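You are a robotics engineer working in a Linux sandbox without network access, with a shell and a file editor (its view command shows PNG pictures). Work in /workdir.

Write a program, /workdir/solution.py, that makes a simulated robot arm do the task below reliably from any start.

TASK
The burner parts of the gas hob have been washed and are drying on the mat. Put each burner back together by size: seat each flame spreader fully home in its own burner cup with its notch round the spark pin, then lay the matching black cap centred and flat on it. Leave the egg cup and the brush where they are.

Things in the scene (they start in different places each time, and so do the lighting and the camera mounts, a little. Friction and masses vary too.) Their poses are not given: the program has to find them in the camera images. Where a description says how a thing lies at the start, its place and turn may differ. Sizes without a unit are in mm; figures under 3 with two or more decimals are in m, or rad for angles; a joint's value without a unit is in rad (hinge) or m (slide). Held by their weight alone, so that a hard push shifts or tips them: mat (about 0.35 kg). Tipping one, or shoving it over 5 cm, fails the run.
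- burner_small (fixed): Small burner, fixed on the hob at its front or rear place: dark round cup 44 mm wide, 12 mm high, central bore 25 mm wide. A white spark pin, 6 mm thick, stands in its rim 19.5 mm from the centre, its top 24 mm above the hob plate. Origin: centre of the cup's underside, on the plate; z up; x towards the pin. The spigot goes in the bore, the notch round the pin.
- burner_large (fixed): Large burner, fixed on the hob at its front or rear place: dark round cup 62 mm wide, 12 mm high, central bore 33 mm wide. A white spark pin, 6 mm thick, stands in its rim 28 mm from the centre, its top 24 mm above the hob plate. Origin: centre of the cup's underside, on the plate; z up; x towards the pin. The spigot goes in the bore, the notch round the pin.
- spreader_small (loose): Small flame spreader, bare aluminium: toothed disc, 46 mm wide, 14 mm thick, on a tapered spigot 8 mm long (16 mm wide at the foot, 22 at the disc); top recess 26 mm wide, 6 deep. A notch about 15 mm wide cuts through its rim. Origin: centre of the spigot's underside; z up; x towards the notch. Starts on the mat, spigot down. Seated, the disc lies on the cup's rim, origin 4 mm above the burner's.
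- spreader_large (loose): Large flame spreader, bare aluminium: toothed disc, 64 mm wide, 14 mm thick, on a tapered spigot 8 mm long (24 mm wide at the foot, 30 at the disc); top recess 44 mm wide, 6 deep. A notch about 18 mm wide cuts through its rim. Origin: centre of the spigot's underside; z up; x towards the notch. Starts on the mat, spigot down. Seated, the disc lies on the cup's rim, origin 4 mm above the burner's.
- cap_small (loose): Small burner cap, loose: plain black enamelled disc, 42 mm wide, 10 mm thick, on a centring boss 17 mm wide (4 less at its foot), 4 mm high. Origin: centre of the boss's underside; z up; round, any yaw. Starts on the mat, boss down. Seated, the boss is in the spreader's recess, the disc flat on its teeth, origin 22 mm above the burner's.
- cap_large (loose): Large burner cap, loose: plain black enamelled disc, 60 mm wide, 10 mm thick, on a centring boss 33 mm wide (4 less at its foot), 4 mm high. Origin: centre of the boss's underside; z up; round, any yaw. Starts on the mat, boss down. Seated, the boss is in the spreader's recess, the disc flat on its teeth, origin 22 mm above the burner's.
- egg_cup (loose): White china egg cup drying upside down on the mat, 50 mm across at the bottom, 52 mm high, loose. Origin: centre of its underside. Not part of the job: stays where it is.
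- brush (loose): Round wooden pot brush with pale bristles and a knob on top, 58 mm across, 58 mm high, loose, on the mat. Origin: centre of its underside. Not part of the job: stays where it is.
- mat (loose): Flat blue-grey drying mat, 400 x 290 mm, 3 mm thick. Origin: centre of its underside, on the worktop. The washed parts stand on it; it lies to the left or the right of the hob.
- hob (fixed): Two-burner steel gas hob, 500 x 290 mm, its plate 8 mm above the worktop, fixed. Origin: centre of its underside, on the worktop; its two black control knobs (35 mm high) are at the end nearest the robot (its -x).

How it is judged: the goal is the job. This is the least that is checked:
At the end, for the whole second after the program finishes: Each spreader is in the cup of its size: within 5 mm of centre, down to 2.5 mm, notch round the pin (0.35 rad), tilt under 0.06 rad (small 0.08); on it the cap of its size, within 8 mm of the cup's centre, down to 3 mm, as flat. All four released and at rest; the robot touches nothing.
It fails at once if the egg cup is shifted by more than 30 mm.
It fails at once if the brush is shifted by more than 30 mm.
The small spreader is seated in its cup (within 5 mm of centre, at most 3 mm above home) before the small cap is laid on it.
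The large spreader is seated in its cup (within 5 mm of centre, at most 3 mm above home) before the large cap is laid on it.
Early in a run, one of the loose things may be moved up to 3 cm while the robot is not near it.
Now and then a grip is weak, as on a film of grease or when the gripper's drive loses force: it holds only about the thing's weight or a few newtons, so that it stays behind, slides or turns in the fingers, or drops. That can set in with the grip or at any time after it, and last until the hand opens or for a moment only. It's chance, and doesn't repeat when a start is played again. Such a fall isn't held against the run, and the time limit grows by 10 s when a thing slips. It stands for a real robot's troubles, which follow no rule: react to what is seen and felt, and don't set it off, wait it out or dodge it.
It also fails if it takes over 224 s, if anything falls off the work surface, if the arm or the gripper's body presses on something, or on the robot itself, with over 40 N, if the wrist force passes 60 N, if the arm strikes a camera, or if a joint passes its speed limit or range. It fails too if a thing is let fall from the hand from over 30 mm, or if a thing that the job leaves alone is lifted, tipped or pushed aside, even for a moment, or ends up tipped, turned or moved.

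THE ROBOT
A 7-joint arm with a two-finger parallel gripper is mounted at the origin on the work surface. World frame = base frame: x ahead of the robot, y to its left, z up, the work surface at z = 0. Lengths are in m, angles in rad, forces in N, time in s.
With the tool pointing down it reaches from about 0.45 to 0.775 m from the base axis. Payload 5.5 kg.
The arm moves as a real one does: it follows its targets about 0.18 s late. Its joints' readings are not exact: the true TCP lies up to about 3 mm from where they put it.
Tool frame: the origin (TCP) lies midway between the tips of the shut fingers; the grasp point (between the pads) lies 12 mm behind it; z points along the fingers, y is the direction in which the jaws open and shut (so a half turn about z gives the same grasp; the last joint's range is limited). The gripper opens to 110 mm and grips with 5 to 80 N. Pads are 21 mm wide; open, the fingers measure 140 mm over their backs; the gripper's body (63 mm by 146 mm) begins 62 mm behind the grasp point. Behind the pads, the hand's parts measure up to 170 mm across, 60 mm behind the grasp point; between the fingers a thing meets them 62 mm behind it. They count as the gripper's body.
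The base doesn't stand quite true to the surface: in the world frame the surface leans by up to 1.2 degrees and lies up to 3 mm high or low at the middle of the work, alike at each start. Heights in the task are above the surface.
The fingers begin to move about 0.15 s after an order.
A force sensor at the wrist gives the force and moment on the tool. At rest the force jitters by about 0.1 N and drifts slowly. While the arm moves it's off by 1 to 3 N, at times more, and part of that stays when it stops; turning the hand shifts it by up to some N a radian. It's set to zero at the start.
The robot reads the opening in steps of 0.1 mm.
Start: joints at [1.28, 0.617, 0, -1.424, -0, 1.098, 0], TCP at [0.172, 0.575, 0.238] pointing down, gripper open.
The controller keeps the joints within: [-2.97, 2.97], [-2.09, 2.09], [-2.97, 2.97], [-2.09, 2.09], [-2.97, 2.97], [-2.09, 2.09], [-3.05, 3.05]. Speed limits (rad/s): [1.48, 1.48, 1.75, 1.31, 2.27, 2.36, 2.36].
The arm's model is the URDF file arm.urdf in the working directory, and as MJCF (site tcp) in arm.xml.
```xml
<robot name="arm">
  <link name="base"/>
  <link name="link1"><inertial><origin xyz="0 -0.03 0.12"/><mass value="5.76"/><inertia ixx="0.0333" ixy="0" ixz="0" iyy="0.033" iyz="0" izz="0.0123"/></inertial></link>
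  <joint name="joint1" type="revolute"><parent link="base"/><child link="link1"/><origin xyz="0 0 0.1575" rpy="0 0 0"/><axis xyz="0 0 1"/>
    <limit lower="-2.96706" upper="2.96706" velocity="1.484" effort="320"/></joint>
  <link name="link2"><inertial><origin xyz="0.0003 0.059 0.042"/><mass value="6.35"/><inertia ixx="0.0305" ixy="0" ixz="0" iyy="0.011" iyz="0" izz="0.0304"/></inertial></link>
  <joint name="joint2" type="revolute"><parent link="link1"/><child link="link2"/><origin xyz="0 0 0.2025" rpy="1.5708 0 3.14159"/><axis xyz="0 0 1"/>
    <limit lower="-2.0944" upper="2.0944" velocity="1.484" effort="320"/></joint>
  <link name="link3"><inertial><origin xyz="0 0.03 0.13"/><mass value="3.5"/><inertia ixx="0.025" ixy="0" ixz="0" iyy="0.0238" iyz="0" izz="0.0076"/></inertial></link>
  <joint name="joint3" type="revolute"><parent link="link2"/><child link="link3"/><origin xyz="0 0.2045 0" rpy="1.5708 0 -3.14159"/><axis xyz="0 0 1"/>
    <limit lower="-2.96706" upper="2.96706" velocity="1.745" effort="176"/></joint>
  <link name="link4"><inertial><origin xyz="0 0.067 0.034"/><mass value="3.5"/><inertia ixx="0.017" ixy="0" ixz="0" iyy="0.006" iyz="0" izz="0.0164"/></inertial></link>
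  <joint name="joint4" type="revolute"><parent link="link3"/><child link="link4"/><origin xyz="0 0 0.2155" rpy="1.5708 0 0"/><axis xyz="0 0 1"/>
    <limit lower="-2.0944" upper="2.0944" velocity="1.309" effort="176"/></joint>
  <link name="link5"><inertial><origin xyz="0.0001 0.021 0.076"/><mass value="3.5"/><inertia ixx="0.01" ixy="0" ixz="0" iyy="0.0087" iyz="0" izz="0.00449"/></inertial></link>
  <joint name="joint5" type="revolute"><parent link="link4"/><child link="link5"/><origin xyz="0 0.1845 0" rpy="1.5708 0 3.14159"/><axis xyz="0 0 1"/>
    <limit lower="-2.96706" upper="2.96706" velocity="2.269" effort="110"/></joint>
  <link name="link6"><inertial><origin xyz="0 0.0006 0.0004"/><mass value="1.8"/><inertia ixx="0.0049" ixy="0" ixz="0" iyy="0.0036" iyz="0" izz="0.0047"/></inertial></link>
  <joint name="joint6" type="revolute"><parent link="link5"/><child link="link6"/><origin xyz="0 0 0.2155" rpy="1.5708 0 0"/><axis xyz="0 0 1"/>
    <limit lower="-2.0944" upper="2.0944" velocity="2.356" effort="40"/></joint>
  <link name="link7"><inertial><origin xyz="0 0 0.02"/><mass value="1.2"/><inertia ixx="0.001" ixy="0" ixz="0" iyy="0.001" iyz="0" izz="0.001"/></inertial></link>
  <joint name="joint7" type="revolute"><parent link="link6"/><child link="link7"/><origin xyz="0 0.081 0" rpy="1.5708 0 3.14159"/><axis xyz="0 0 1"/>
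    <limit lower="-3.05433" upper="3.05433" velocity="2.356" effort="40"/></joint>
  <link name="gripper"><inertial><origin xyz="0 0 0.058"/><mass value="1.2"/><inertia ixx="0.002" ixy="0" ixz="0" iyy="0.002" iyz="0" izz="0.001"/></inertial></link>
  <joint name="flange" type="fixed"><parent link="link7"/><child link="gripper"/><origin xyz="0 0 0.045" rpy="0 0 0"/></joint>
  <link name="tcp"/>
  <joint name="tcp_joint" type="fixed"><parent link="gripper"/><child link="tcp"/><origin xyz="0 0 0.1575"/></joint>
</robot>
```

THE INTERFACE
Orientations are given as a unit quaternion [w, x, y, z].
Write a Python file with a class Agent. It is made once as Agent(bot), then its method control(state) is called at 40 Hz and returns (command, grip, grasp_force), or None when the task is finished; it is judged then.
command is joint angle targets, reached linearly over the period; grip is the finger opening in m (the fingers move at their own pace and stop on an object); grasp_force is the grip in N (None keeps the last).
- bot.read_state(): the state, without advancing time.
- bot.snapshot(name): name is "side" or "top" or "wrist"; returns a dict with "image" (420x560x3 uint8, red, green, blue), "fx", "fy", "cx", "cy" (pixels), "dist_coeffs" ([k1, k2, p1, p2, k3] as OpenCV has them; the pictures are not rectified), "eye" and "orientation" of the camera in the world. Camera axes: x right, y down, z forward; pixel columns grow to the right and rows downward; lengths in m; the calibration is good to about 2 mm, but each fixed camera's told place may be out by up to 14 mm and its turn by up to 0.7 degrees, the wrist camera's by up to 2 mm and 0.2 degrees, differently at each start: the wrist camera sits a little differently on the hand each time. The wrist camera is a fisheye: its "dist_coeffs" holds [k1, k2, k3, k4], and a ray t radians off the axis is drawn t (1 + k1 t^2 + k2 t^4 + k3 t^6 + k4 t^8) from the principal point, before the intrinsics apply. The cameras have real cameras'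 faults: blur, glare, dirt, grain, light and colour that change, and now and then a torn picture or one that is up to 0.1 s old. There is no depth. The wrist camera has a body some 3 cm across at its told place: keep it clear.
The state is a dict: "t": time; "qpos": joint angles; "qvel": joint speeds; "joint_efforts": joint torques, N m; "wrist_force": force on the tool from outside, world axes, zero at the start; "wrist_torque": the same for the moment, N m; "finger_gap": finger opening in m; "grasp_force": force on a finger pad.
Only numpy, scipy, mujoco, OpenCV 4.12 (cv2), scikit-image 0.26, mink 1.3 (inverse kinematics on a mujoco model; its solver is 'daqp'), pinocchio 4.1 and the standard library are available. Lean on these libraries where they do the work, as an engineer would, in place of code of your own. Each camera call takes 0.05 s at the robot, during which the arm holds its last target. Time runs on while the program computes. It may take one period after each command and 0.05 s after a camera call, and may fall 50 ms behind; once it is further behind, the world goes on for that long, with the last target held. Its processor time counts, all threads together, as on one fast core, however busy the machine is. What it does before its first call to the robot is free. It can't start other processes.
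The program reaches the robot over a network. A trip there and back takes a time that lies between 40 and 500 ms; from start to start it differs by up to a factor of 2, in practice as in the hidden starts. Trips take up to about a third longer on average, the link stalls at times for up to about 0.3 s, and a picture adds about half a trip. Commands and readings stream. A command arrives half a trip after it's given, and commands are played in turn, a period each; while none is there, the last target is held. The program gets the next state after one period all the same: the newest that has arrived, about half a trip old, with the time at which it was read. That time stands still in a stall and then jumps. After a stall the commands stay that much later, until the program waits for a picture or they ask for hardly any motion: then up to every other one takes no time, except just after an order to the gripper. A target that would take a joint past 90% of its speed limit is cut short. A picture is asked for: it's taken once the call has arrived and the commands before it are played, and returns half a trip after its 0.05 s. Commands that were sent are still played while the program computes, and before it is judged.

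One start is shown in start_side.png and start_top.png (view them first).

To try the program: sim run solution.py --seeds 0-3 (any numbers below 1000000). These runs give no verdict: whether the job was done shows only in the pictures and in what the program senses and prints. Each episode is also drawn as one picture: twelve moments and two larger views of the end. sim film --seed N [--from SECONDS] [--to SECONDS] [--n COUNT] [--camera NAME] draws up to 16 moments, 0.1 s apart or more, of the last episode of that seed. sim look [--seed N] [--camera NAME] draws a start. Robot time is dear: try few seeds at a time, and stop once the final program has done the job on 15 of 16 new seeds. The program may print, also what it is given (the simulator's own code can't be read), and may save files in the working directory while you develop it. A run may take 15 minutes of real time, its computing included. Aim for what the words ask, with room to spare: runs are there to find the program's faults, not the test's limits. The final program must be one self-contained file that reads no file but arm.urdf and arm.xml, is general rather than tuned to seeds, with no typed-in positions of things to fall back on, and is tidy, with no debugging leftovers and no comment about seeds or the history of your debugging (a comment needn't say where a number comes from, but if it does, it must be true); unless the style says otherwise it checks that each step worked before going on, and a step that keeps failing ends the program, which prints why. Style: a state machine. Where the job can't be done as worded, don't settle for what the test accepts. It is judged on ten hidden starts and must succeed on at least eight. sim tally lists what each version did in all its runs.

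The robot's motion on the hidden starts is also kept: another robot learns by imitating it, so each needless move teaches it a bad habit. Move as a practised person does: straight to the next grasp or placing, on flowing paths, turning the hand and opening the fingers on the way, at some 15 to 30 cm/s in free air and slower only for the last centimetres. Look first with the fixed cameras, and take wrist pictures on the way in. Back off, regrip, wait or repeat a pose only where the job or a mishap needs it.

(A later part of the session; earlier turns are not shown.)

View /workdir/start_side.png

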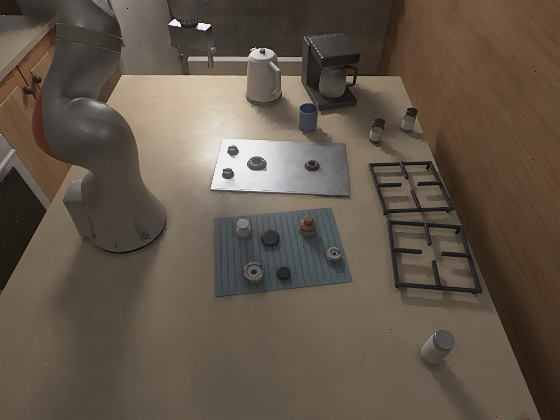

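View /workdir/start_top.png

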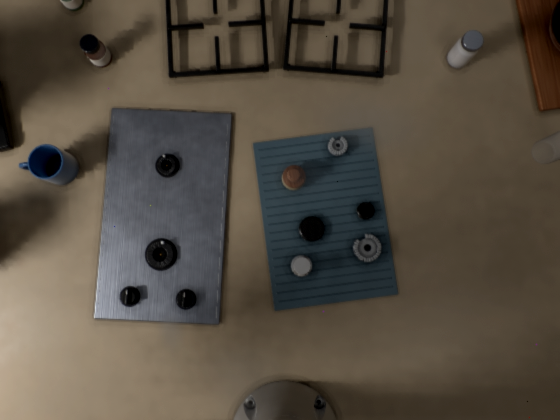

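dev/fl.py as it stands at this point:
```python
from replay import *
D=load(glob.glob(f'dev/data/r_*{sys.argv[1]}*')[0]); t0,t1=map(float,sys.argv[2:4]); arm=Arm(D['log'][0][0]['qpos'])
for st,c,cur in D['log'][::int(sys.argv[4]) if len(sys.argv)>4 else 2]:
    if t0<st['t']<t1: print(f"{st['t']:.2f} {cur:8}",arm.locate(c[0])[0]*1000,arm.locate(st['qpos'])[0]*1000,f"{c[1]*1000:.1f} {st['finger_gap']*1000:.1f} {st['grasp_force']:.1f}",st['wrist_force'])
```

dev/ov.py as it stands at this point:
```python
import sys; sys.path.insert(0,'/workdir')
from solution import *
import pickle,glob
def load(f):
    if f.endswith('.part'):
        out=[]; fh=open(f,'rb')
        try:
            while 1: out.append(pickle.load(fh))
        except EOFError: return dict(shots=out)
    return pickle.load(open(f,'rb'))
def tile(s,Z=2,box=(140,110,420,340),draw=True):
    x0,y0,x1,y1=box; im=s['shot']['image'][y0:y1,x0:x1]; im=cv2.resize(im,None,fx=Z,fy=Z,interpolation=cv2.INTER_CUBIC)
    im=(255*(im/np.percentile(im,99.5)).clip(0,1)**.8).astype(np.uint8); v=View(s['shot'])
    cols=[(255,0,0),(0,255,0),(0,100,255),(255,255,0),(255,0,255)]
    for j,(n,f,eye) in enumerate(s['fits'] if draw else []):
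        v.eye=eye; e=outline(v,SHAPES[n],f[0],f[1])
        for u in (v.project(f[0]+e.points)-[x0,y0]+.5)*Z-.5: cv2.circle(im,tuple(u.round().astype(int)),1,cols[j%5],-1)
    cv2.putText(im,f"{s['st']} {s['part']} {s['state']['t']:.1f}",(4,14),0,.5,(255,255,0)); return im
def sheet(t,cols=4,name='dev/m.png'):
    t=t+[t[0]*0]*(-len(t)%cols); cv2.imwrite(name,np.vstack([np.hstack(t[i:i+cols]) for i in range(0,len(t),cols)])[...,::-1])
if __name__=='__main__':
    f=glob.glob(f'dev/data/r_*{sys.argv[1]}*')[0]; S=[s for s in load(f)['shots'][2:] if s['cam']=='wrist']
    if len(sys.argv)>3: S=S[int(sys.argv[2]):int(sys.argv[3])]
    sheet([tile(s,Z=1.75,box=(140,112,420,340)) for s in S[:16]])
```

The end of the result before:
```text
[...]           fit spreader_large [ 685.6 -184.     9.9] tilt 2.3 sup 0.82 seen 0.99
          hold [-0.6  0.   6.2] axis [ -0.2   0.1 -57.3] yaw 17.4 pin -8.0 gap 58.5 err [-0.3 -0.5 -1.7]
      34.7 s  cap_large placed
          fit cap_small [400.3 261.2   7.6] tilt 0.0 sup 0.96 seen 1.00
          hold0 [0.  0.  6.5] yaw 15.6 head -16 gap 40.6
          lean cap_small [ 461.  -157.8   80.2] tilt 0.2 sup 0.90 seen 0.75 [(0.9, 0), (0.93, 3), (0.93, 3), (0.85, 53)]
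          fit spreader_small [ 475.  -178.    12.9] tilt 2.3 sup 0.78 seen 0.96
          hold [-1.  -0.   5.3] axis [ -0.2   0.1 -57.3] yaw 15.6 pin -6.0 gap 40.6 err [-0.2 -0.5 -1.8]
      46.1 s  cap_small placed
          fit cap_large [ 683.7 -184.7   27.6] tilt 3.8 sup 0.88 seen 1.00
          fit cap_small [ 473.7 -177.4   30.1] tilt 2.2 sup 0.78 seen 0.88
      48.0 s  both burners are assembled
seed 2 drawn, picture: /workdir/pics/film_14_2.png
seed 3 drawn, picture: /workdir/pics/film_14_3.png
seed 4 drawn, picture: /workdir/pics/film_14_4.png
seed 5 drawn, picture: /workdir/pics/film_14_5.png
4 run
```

View /workdir/pics/film_14_3.png

```bash
cd /workdir; python dev/fl.py 397991 22.9 24.7; echo; python dev/fl.py 397991 42.9 45.6 3;  python dev/ov.py 397991
```

View /workdir/dev/m.png

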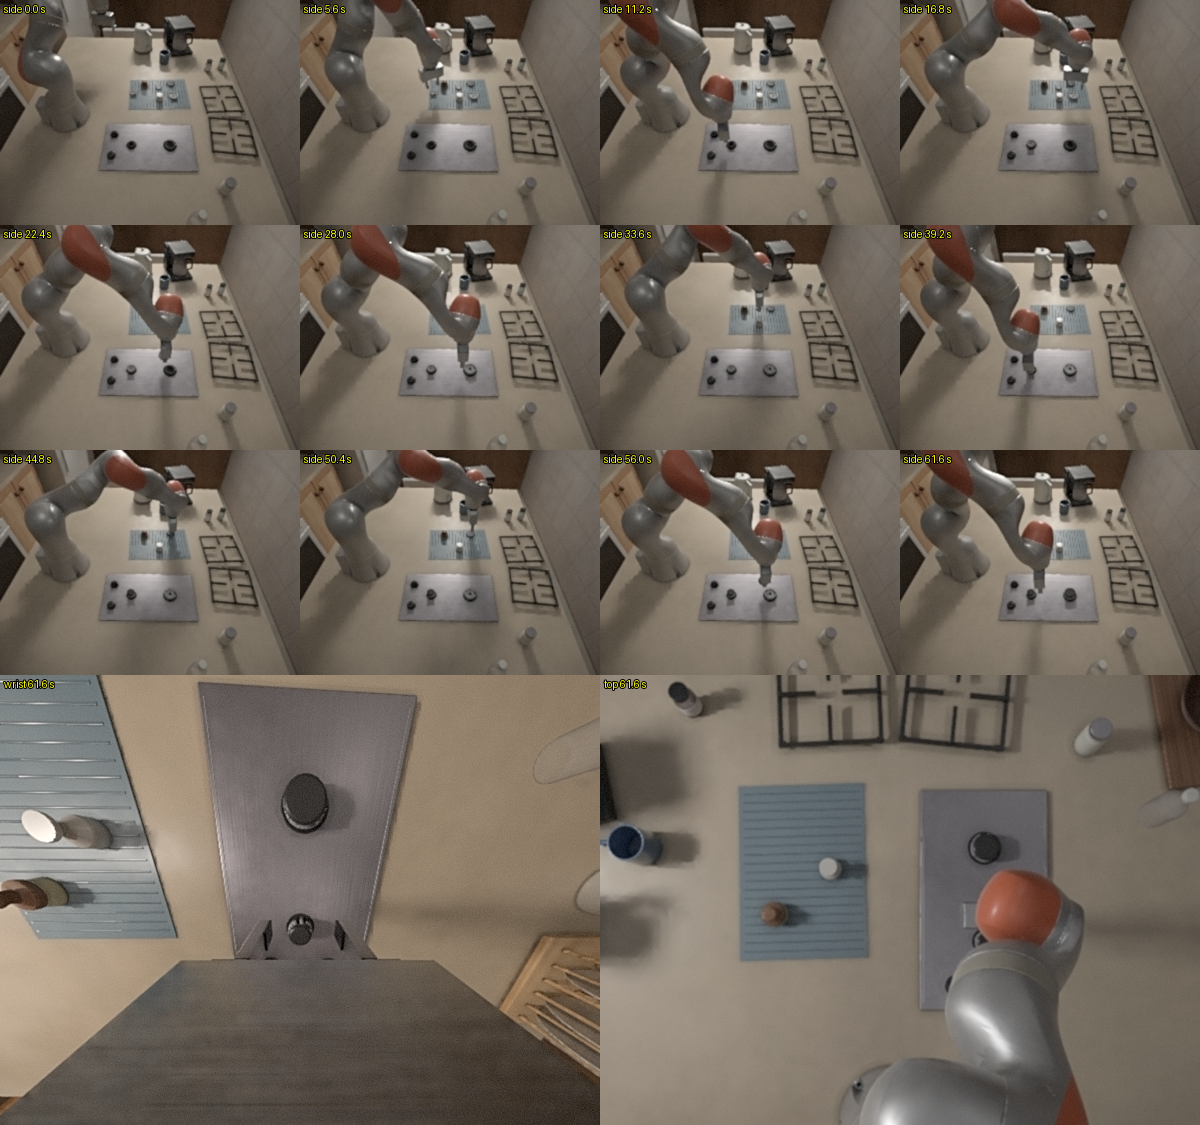

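```text
22.93 lower    [ 606.8 -198.2   39.6] [ 575.2 -154.4   82.9] 44.0 63.9 12.0 [ 0.2 -0.5 -0.3]
22.96 lower    [ 606.8 -198.2   37. ] [ 575.7 -155.1   82.5] 44.0 63.9 12.0 [-0.2 -0.4 -0.1]
23.01 lower    [ 606.8 -198.2   34.6] [ 576.8 -156.4   81.6] 44.0 63.9 12.0 [-0.1 -0.1 -0.5]
23.06 lower    [ 606.8 -198.2   32.5] [ 578.4 -158.6   80.3] 44.0 63.9 12.0 [-0.7  0.5 -0.3]
23.11 lower    [ 606.8 -198.2   30.6] [ 580.7 -161.6   78.5] 44.0 63.9 12.0 [-0.9  0.3 -0.4]
23.16 lower    [ 606.8 -198.2   28.7] [ 583.5 -165.4   76. ] 44.0 63.9 12.0 [-0.1 -0.3 -0.5]
23.21 lower    [ 606.8 -198.2   26.9] [ 586.8 -169.9   73.3] 44.0 63.9 12.0 [-0.  -0.4 -0. ]
23.26 lower    [ 606.7 -198.2   25.2] [ 590.3 -174.7   70.3] 44.0 63.9 12.0 [ 0.1 -0.4 -0.5]
23.30 lower    [ 606.7 -198.2   23.9] [ 593.2 -178.7   67.6] 44.0 63.9 12.0 [ 1.1 -0.8 -0.9]
23.35 lower    [ 606.7 -198.2   22.8] [ 596.5 -183.4   64.2] 44.0 63.9 12.0 [ 0.9 -1.7 -0.6]
23.40 lower    [ 606.7 -198.2   22.2] [ 599.4 -187.5   60.7] 44.0 63.9 12.0 [ 1.  -1.8 -0.6]
23.45 lower    [ 606.7 -198.2   21.8] [ 601.8 -191.    57.2] 44.0 63.9 12.0 [ 0.8 -1.  -0.9]
23.50 lower    [ 606.7 -198.2   21.6] [ 603.6 -193.6   53.8] 44.0 63.9 12.0 [ 1.  -1.8 -1. ]
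23.55 lower    [ 606.7 -198.2   21.6] [ 604.8 -195.4   50.2] 44.0 63.9 12.0 [ 0.9 -1.3 -0.6]
23.60 lower    [ 606.7 -198.2   21.6] [ 605.6 -196.5   46.8] 44.0 63.9 12.0 [ 0.7 -1.3 -1. ]
23.65 lower    [ 606.7 -198.2   21.6] [ 606.1 -197.2   43.6] 44.0 63.9 12.0 [ 0.6 -1.  -0.8]
23.70 lower    [ 606.7 -198.2   21.6] [ 606.3 -197.6   40.7] 66.5 63.9 12.0 [ 0.1 -1.1 -0.9]
23.75 lower    [ 606.7 -198.2   21.6] [ 606.5 -197.9   38. ] 71.5 63.9 12.0 [ 0.4 -0.9 -0.9]
23.84 lower    [ 606.7 -198.2   21.6] [ 606.6 -198.1   33.8] 76.5 63.9 12.0 [ 0.2 -0.3 -1.3]
23.89 lower    [ 606.7 -198.2   21.6] [ 606.7 -198.1   31.9] 78.0 63.9 12.0 [ 0.5 -0.3 -0.3]
23.94 lower    [ 606.7 -198.2   21.6] [ 606.7 -198.2   30.3] 78.0 63.9 12.0 [ 0.2 -0.4 -0.3]
24.02 lower    [ 606.7 -198.2   21.6] [ 606.7 -198.2   27.9] 78.0 63.9 12.0 [-2.7  0.3 12.8]
24.07 lower    [ 606.7 -198.2   21.6] [ 606.9 -198.1   26.7] 78.0 63.9 12.1 [-3.5  4.  22.4]
24.12 lower    [ 606.7 -198.2   21.6] [ 607.1 -198.    25.6] 78.0 64.0 12.3 [-2.7  4.8 25.2]
24.15 lower    [ 606.7 -198.2   21.6] [ 607.3 -198.    25. ] 78.0 64.2 12.0 [-2.6  1.7 23.9]
24.15 lower    [ 606.7 -198.2   21.6] [ 607.3 -198.    25. ] 78.0 64.2 12.0 [-2.6  1.7 23.9]
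24.20 lower    [ 606.7 -198.2   21.6] [ 607.2 -198.2   23.9] 78.0 64.2 12.0 [ 0.4 -1.3  2.7]
24.25 lower    [ 606.7 -198.2   21.6] [ 607.  -198.3   22.9] 78.0 64.2 12.0 [ 0.7 -2.7  2.9]
24.30 lower    [ 606.7 -198.2   21.6] [ 606.8 -198.4   22.4] 78.0 64.2 12.0 [-1.1 -4.   3.1]
24.33 lower    [ 606.7 -198.2   21.6] [ 606.7 -198.5   22.2] 78.0 64.2 12.0 [-1.2 -4.2  2.5]
24.38 lower    [ 606.7 -198.2   21.6] [ 606.6 -198.5   21.9] 78.0 64.2 12.0 [-2.2 -4.6  3.1]
24.43 lower    [ 606.7 -198.2   21.6] [ 606.6 -198.6   21.8] 78.0 64.2 12.0 [-2.4 -4.7  3.7]
24.48 lower    [ 606.7 -198.2   21.6] [ 606.6 -198.6   21.8] 78.0 64.2 12.0 [-2.4 -4.7  4. ]
24.54 lower    [ 606.7 -198.2   21.6] [ 606.7 -198.3   21.7] 78.0 67.5 0.0 [ 0.3 -0.5 -0.1]
24.59 find_fallen [ 606.7 -198.2   21.7] [ 606.7 -198.2   21.6] 78.0 71.7 0.0 [ 0.2 -0.7  0.2]
24.64 find_fallen [ 606.7 -198.2   22.3] [ 606.7 -198.2   21.6] 78.0 75.6 0.0 [ 0.2 -0.8  0. ]

42.91 grasp    [637.9 304.1  14.8] [636.9 304.2  84.8] 74.0 73.9 0.0 [ 0.1 -1.   0.1]
42.98 grasp    [637.9 304.1  12.7] [636.9 304.2  84.4] 74.0 73.9 0.0 [ 0.  -1.1  0.4]
43.10 grasp    [637.9 304.1  11.6] [637.2 304.2  81.2] 74.0 73.9 0.0 [ 0.2 -0.7  0.8]
43.17 grasp    [637.9 304.1  11.2] [637.4 304.3  76.3] 74.0 73.9 0.0 [ 0.4 -0.7  1.7]
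43.27 grasp    [637.9 304.1  11.1] [637.7 304.3  67.1] 74.0 73.9 0.0 [ 0.8 -1.   1.1]
43.34 grasp    [637.9 304.1  11.1] [637.9 304.3  57.8] 69.0 73.9 0.0 [-0.1 -0.9  0.5]
43.39 grasp    [637.9 304.1  11.1] [638.  304.2  51.1] 61.5 73.9 0.0 [-0.6 -1.2  0.2]
43.45 grasp    [637.9 304.1  11.1] [638.1 304.2  43.3] 54.0 73.9 0.0 [-0.1 -1.4 -0. ]
43.52 grasp    [637.9 304.1  11.1] [637.9 304.1  34.9] 46.5 73.9 0.0 [ 0.1 -0.7 -1.1]
43.58 grasp    [637.9 304.1  11.1] [638.  304.1  30. ] 40.0 73.9 0.0 [ 0.7 -1.   0.3]
43.66 grasp    [637.9 304.1  11.1] [638.  304.1  24.1] 40.0 73.9 0.0 [ 0.5 -1.2 -0.2]
43.73 grasp    [637.9 304.1  11.1] [637.9 304.1  19.2] 40.0 73.9 0.0 [-0.  -0.7 -0.2]
43.85 grasp    [637.9 304.1  11.1] [637.9 304.1  14.4] 40.0 73.9 0.0 [ 0.2 -0.9 -0.3]
43.93 grasp    [637.9 304.1  11.1] [637.9 304.1  12.6] 40.0 73.9 0.0 [ 0.1 -0.9 -0.3]
44.01 grasp    [637.9 304.1  11.1] [637.9 304.1  11.7] 40.0 73.9 0.0 [ 0.2 -0.8 -0.1]
44.08 grasp    [637.9 304.1  11.1] [637.9 304.1  11.4] 40.0 70.5 0.0 [ 0.1 -0.9 -0. ]
44.09 grasp    [637.9 304.1  11.1] [637.9 304.1  11.3] 40.0 69.9 0.0 [ 0.1 -0.8 -0.1]
44.10 grasp    [637.9 304.1  11.1] [637.9 304.1  11.3] 40.0 69.3 0.0 [ 0.1 -0.8 -0.1]
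44.17 grasp    [637.9 304.1  11.1] [637.9 304.1  11.2] 40.0 62.4 0.0 [ 0.1 -0.8  0. ]
44.25 carry    [637.9 304.1  11.2] [637.9 304.1  11.1] 40.0 58.3 12.0 [-0.1 -0.7  0.6]
44.40 carry    [637.9 304.1  12.4] [637.9 304.1  11.1] 40.0 58.5 9.5 [-0.1 -0.9  1. ]
44.54 carry    [638.  304.1  17.2] [637.9 304.1  11.1] 40.0 58.6 7.6 [-0.3 -0.9  1.1]
44.62 carry    [638.2 304.2  27.4] [637.9 304.1  11.1] 40.0 58.6 7.6 [-0.2 -0.9  1.2]
44.69 carry    [638.3 304.   42.6] [637.9 304.1  11.1] 40.0 58.6 7.6 [-0.1 -0.9  1.1]
44.77 carry    [638.  301.8  59.5] [637.9 304.1  11.1] 40.0 58.6 7.6 [-0.1 -0.9  1.2]
44.84 carry    [637.1 295.2  73.2] [637.9 304.1  11.1] 40.0 58.6 7.6 [-0.2 -0.9  1.1]
44.92 carry    [635.5 282.9  81.4] [637.9 304.1  11.1] 40.0 58.6 7.6 [-0.1 -0.9  1.1]
44.97 carry    [633.2 265.7  84.6] [637.9 304.1  11.1] 40.0 58.6 7.6 [-0.2 -0.9  1. ]
44.98 carry    [630.3 245.9  85.1] [637.9 304.1  11.1] 40.0 58.6 7.6 [-0.2 -0.9  1. ]
45.05 carry    [627.3 225.4  85. ] [637.9 304.1  11.2] 40.0 58.6 7.6 [ 0.1 -0.7  0.1]
45.12 carry    [624.3 204.9  84.9] [637.9 304.1  11.8] 40.0 58.3 7.6 [ 0.3 -0.8 -0.8]
45.29 find_fallen [621.3 185.   84.8] [637.9 304.1  22.3] 47.5 40.9 0.0 [ 0.2 -1.1 -1.8]
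45.35 find_fallen [618.1 168.9  85.1] [638.  304.   30.7] 55.0 40.3 0.0 [ 0.9 -0.2 -1.6]
45.42 find_fallen [614.8 161.5  86.1] [638.  303.   44.4] 62.5 40.0 0.0 [ 0.4  0.6 -0.2]
45.51 find_fallen [611.7 165.2  88. ] [637.7 298.9  59.9] 70.0 40.0 0.0 [0.  1.8 1.4]
45.58 find_fallen [608.7 178.7  90.8] [636.8 290.8  71.1] 77.5 40.0 0.0 [-0.3  1.2  2.1]
```

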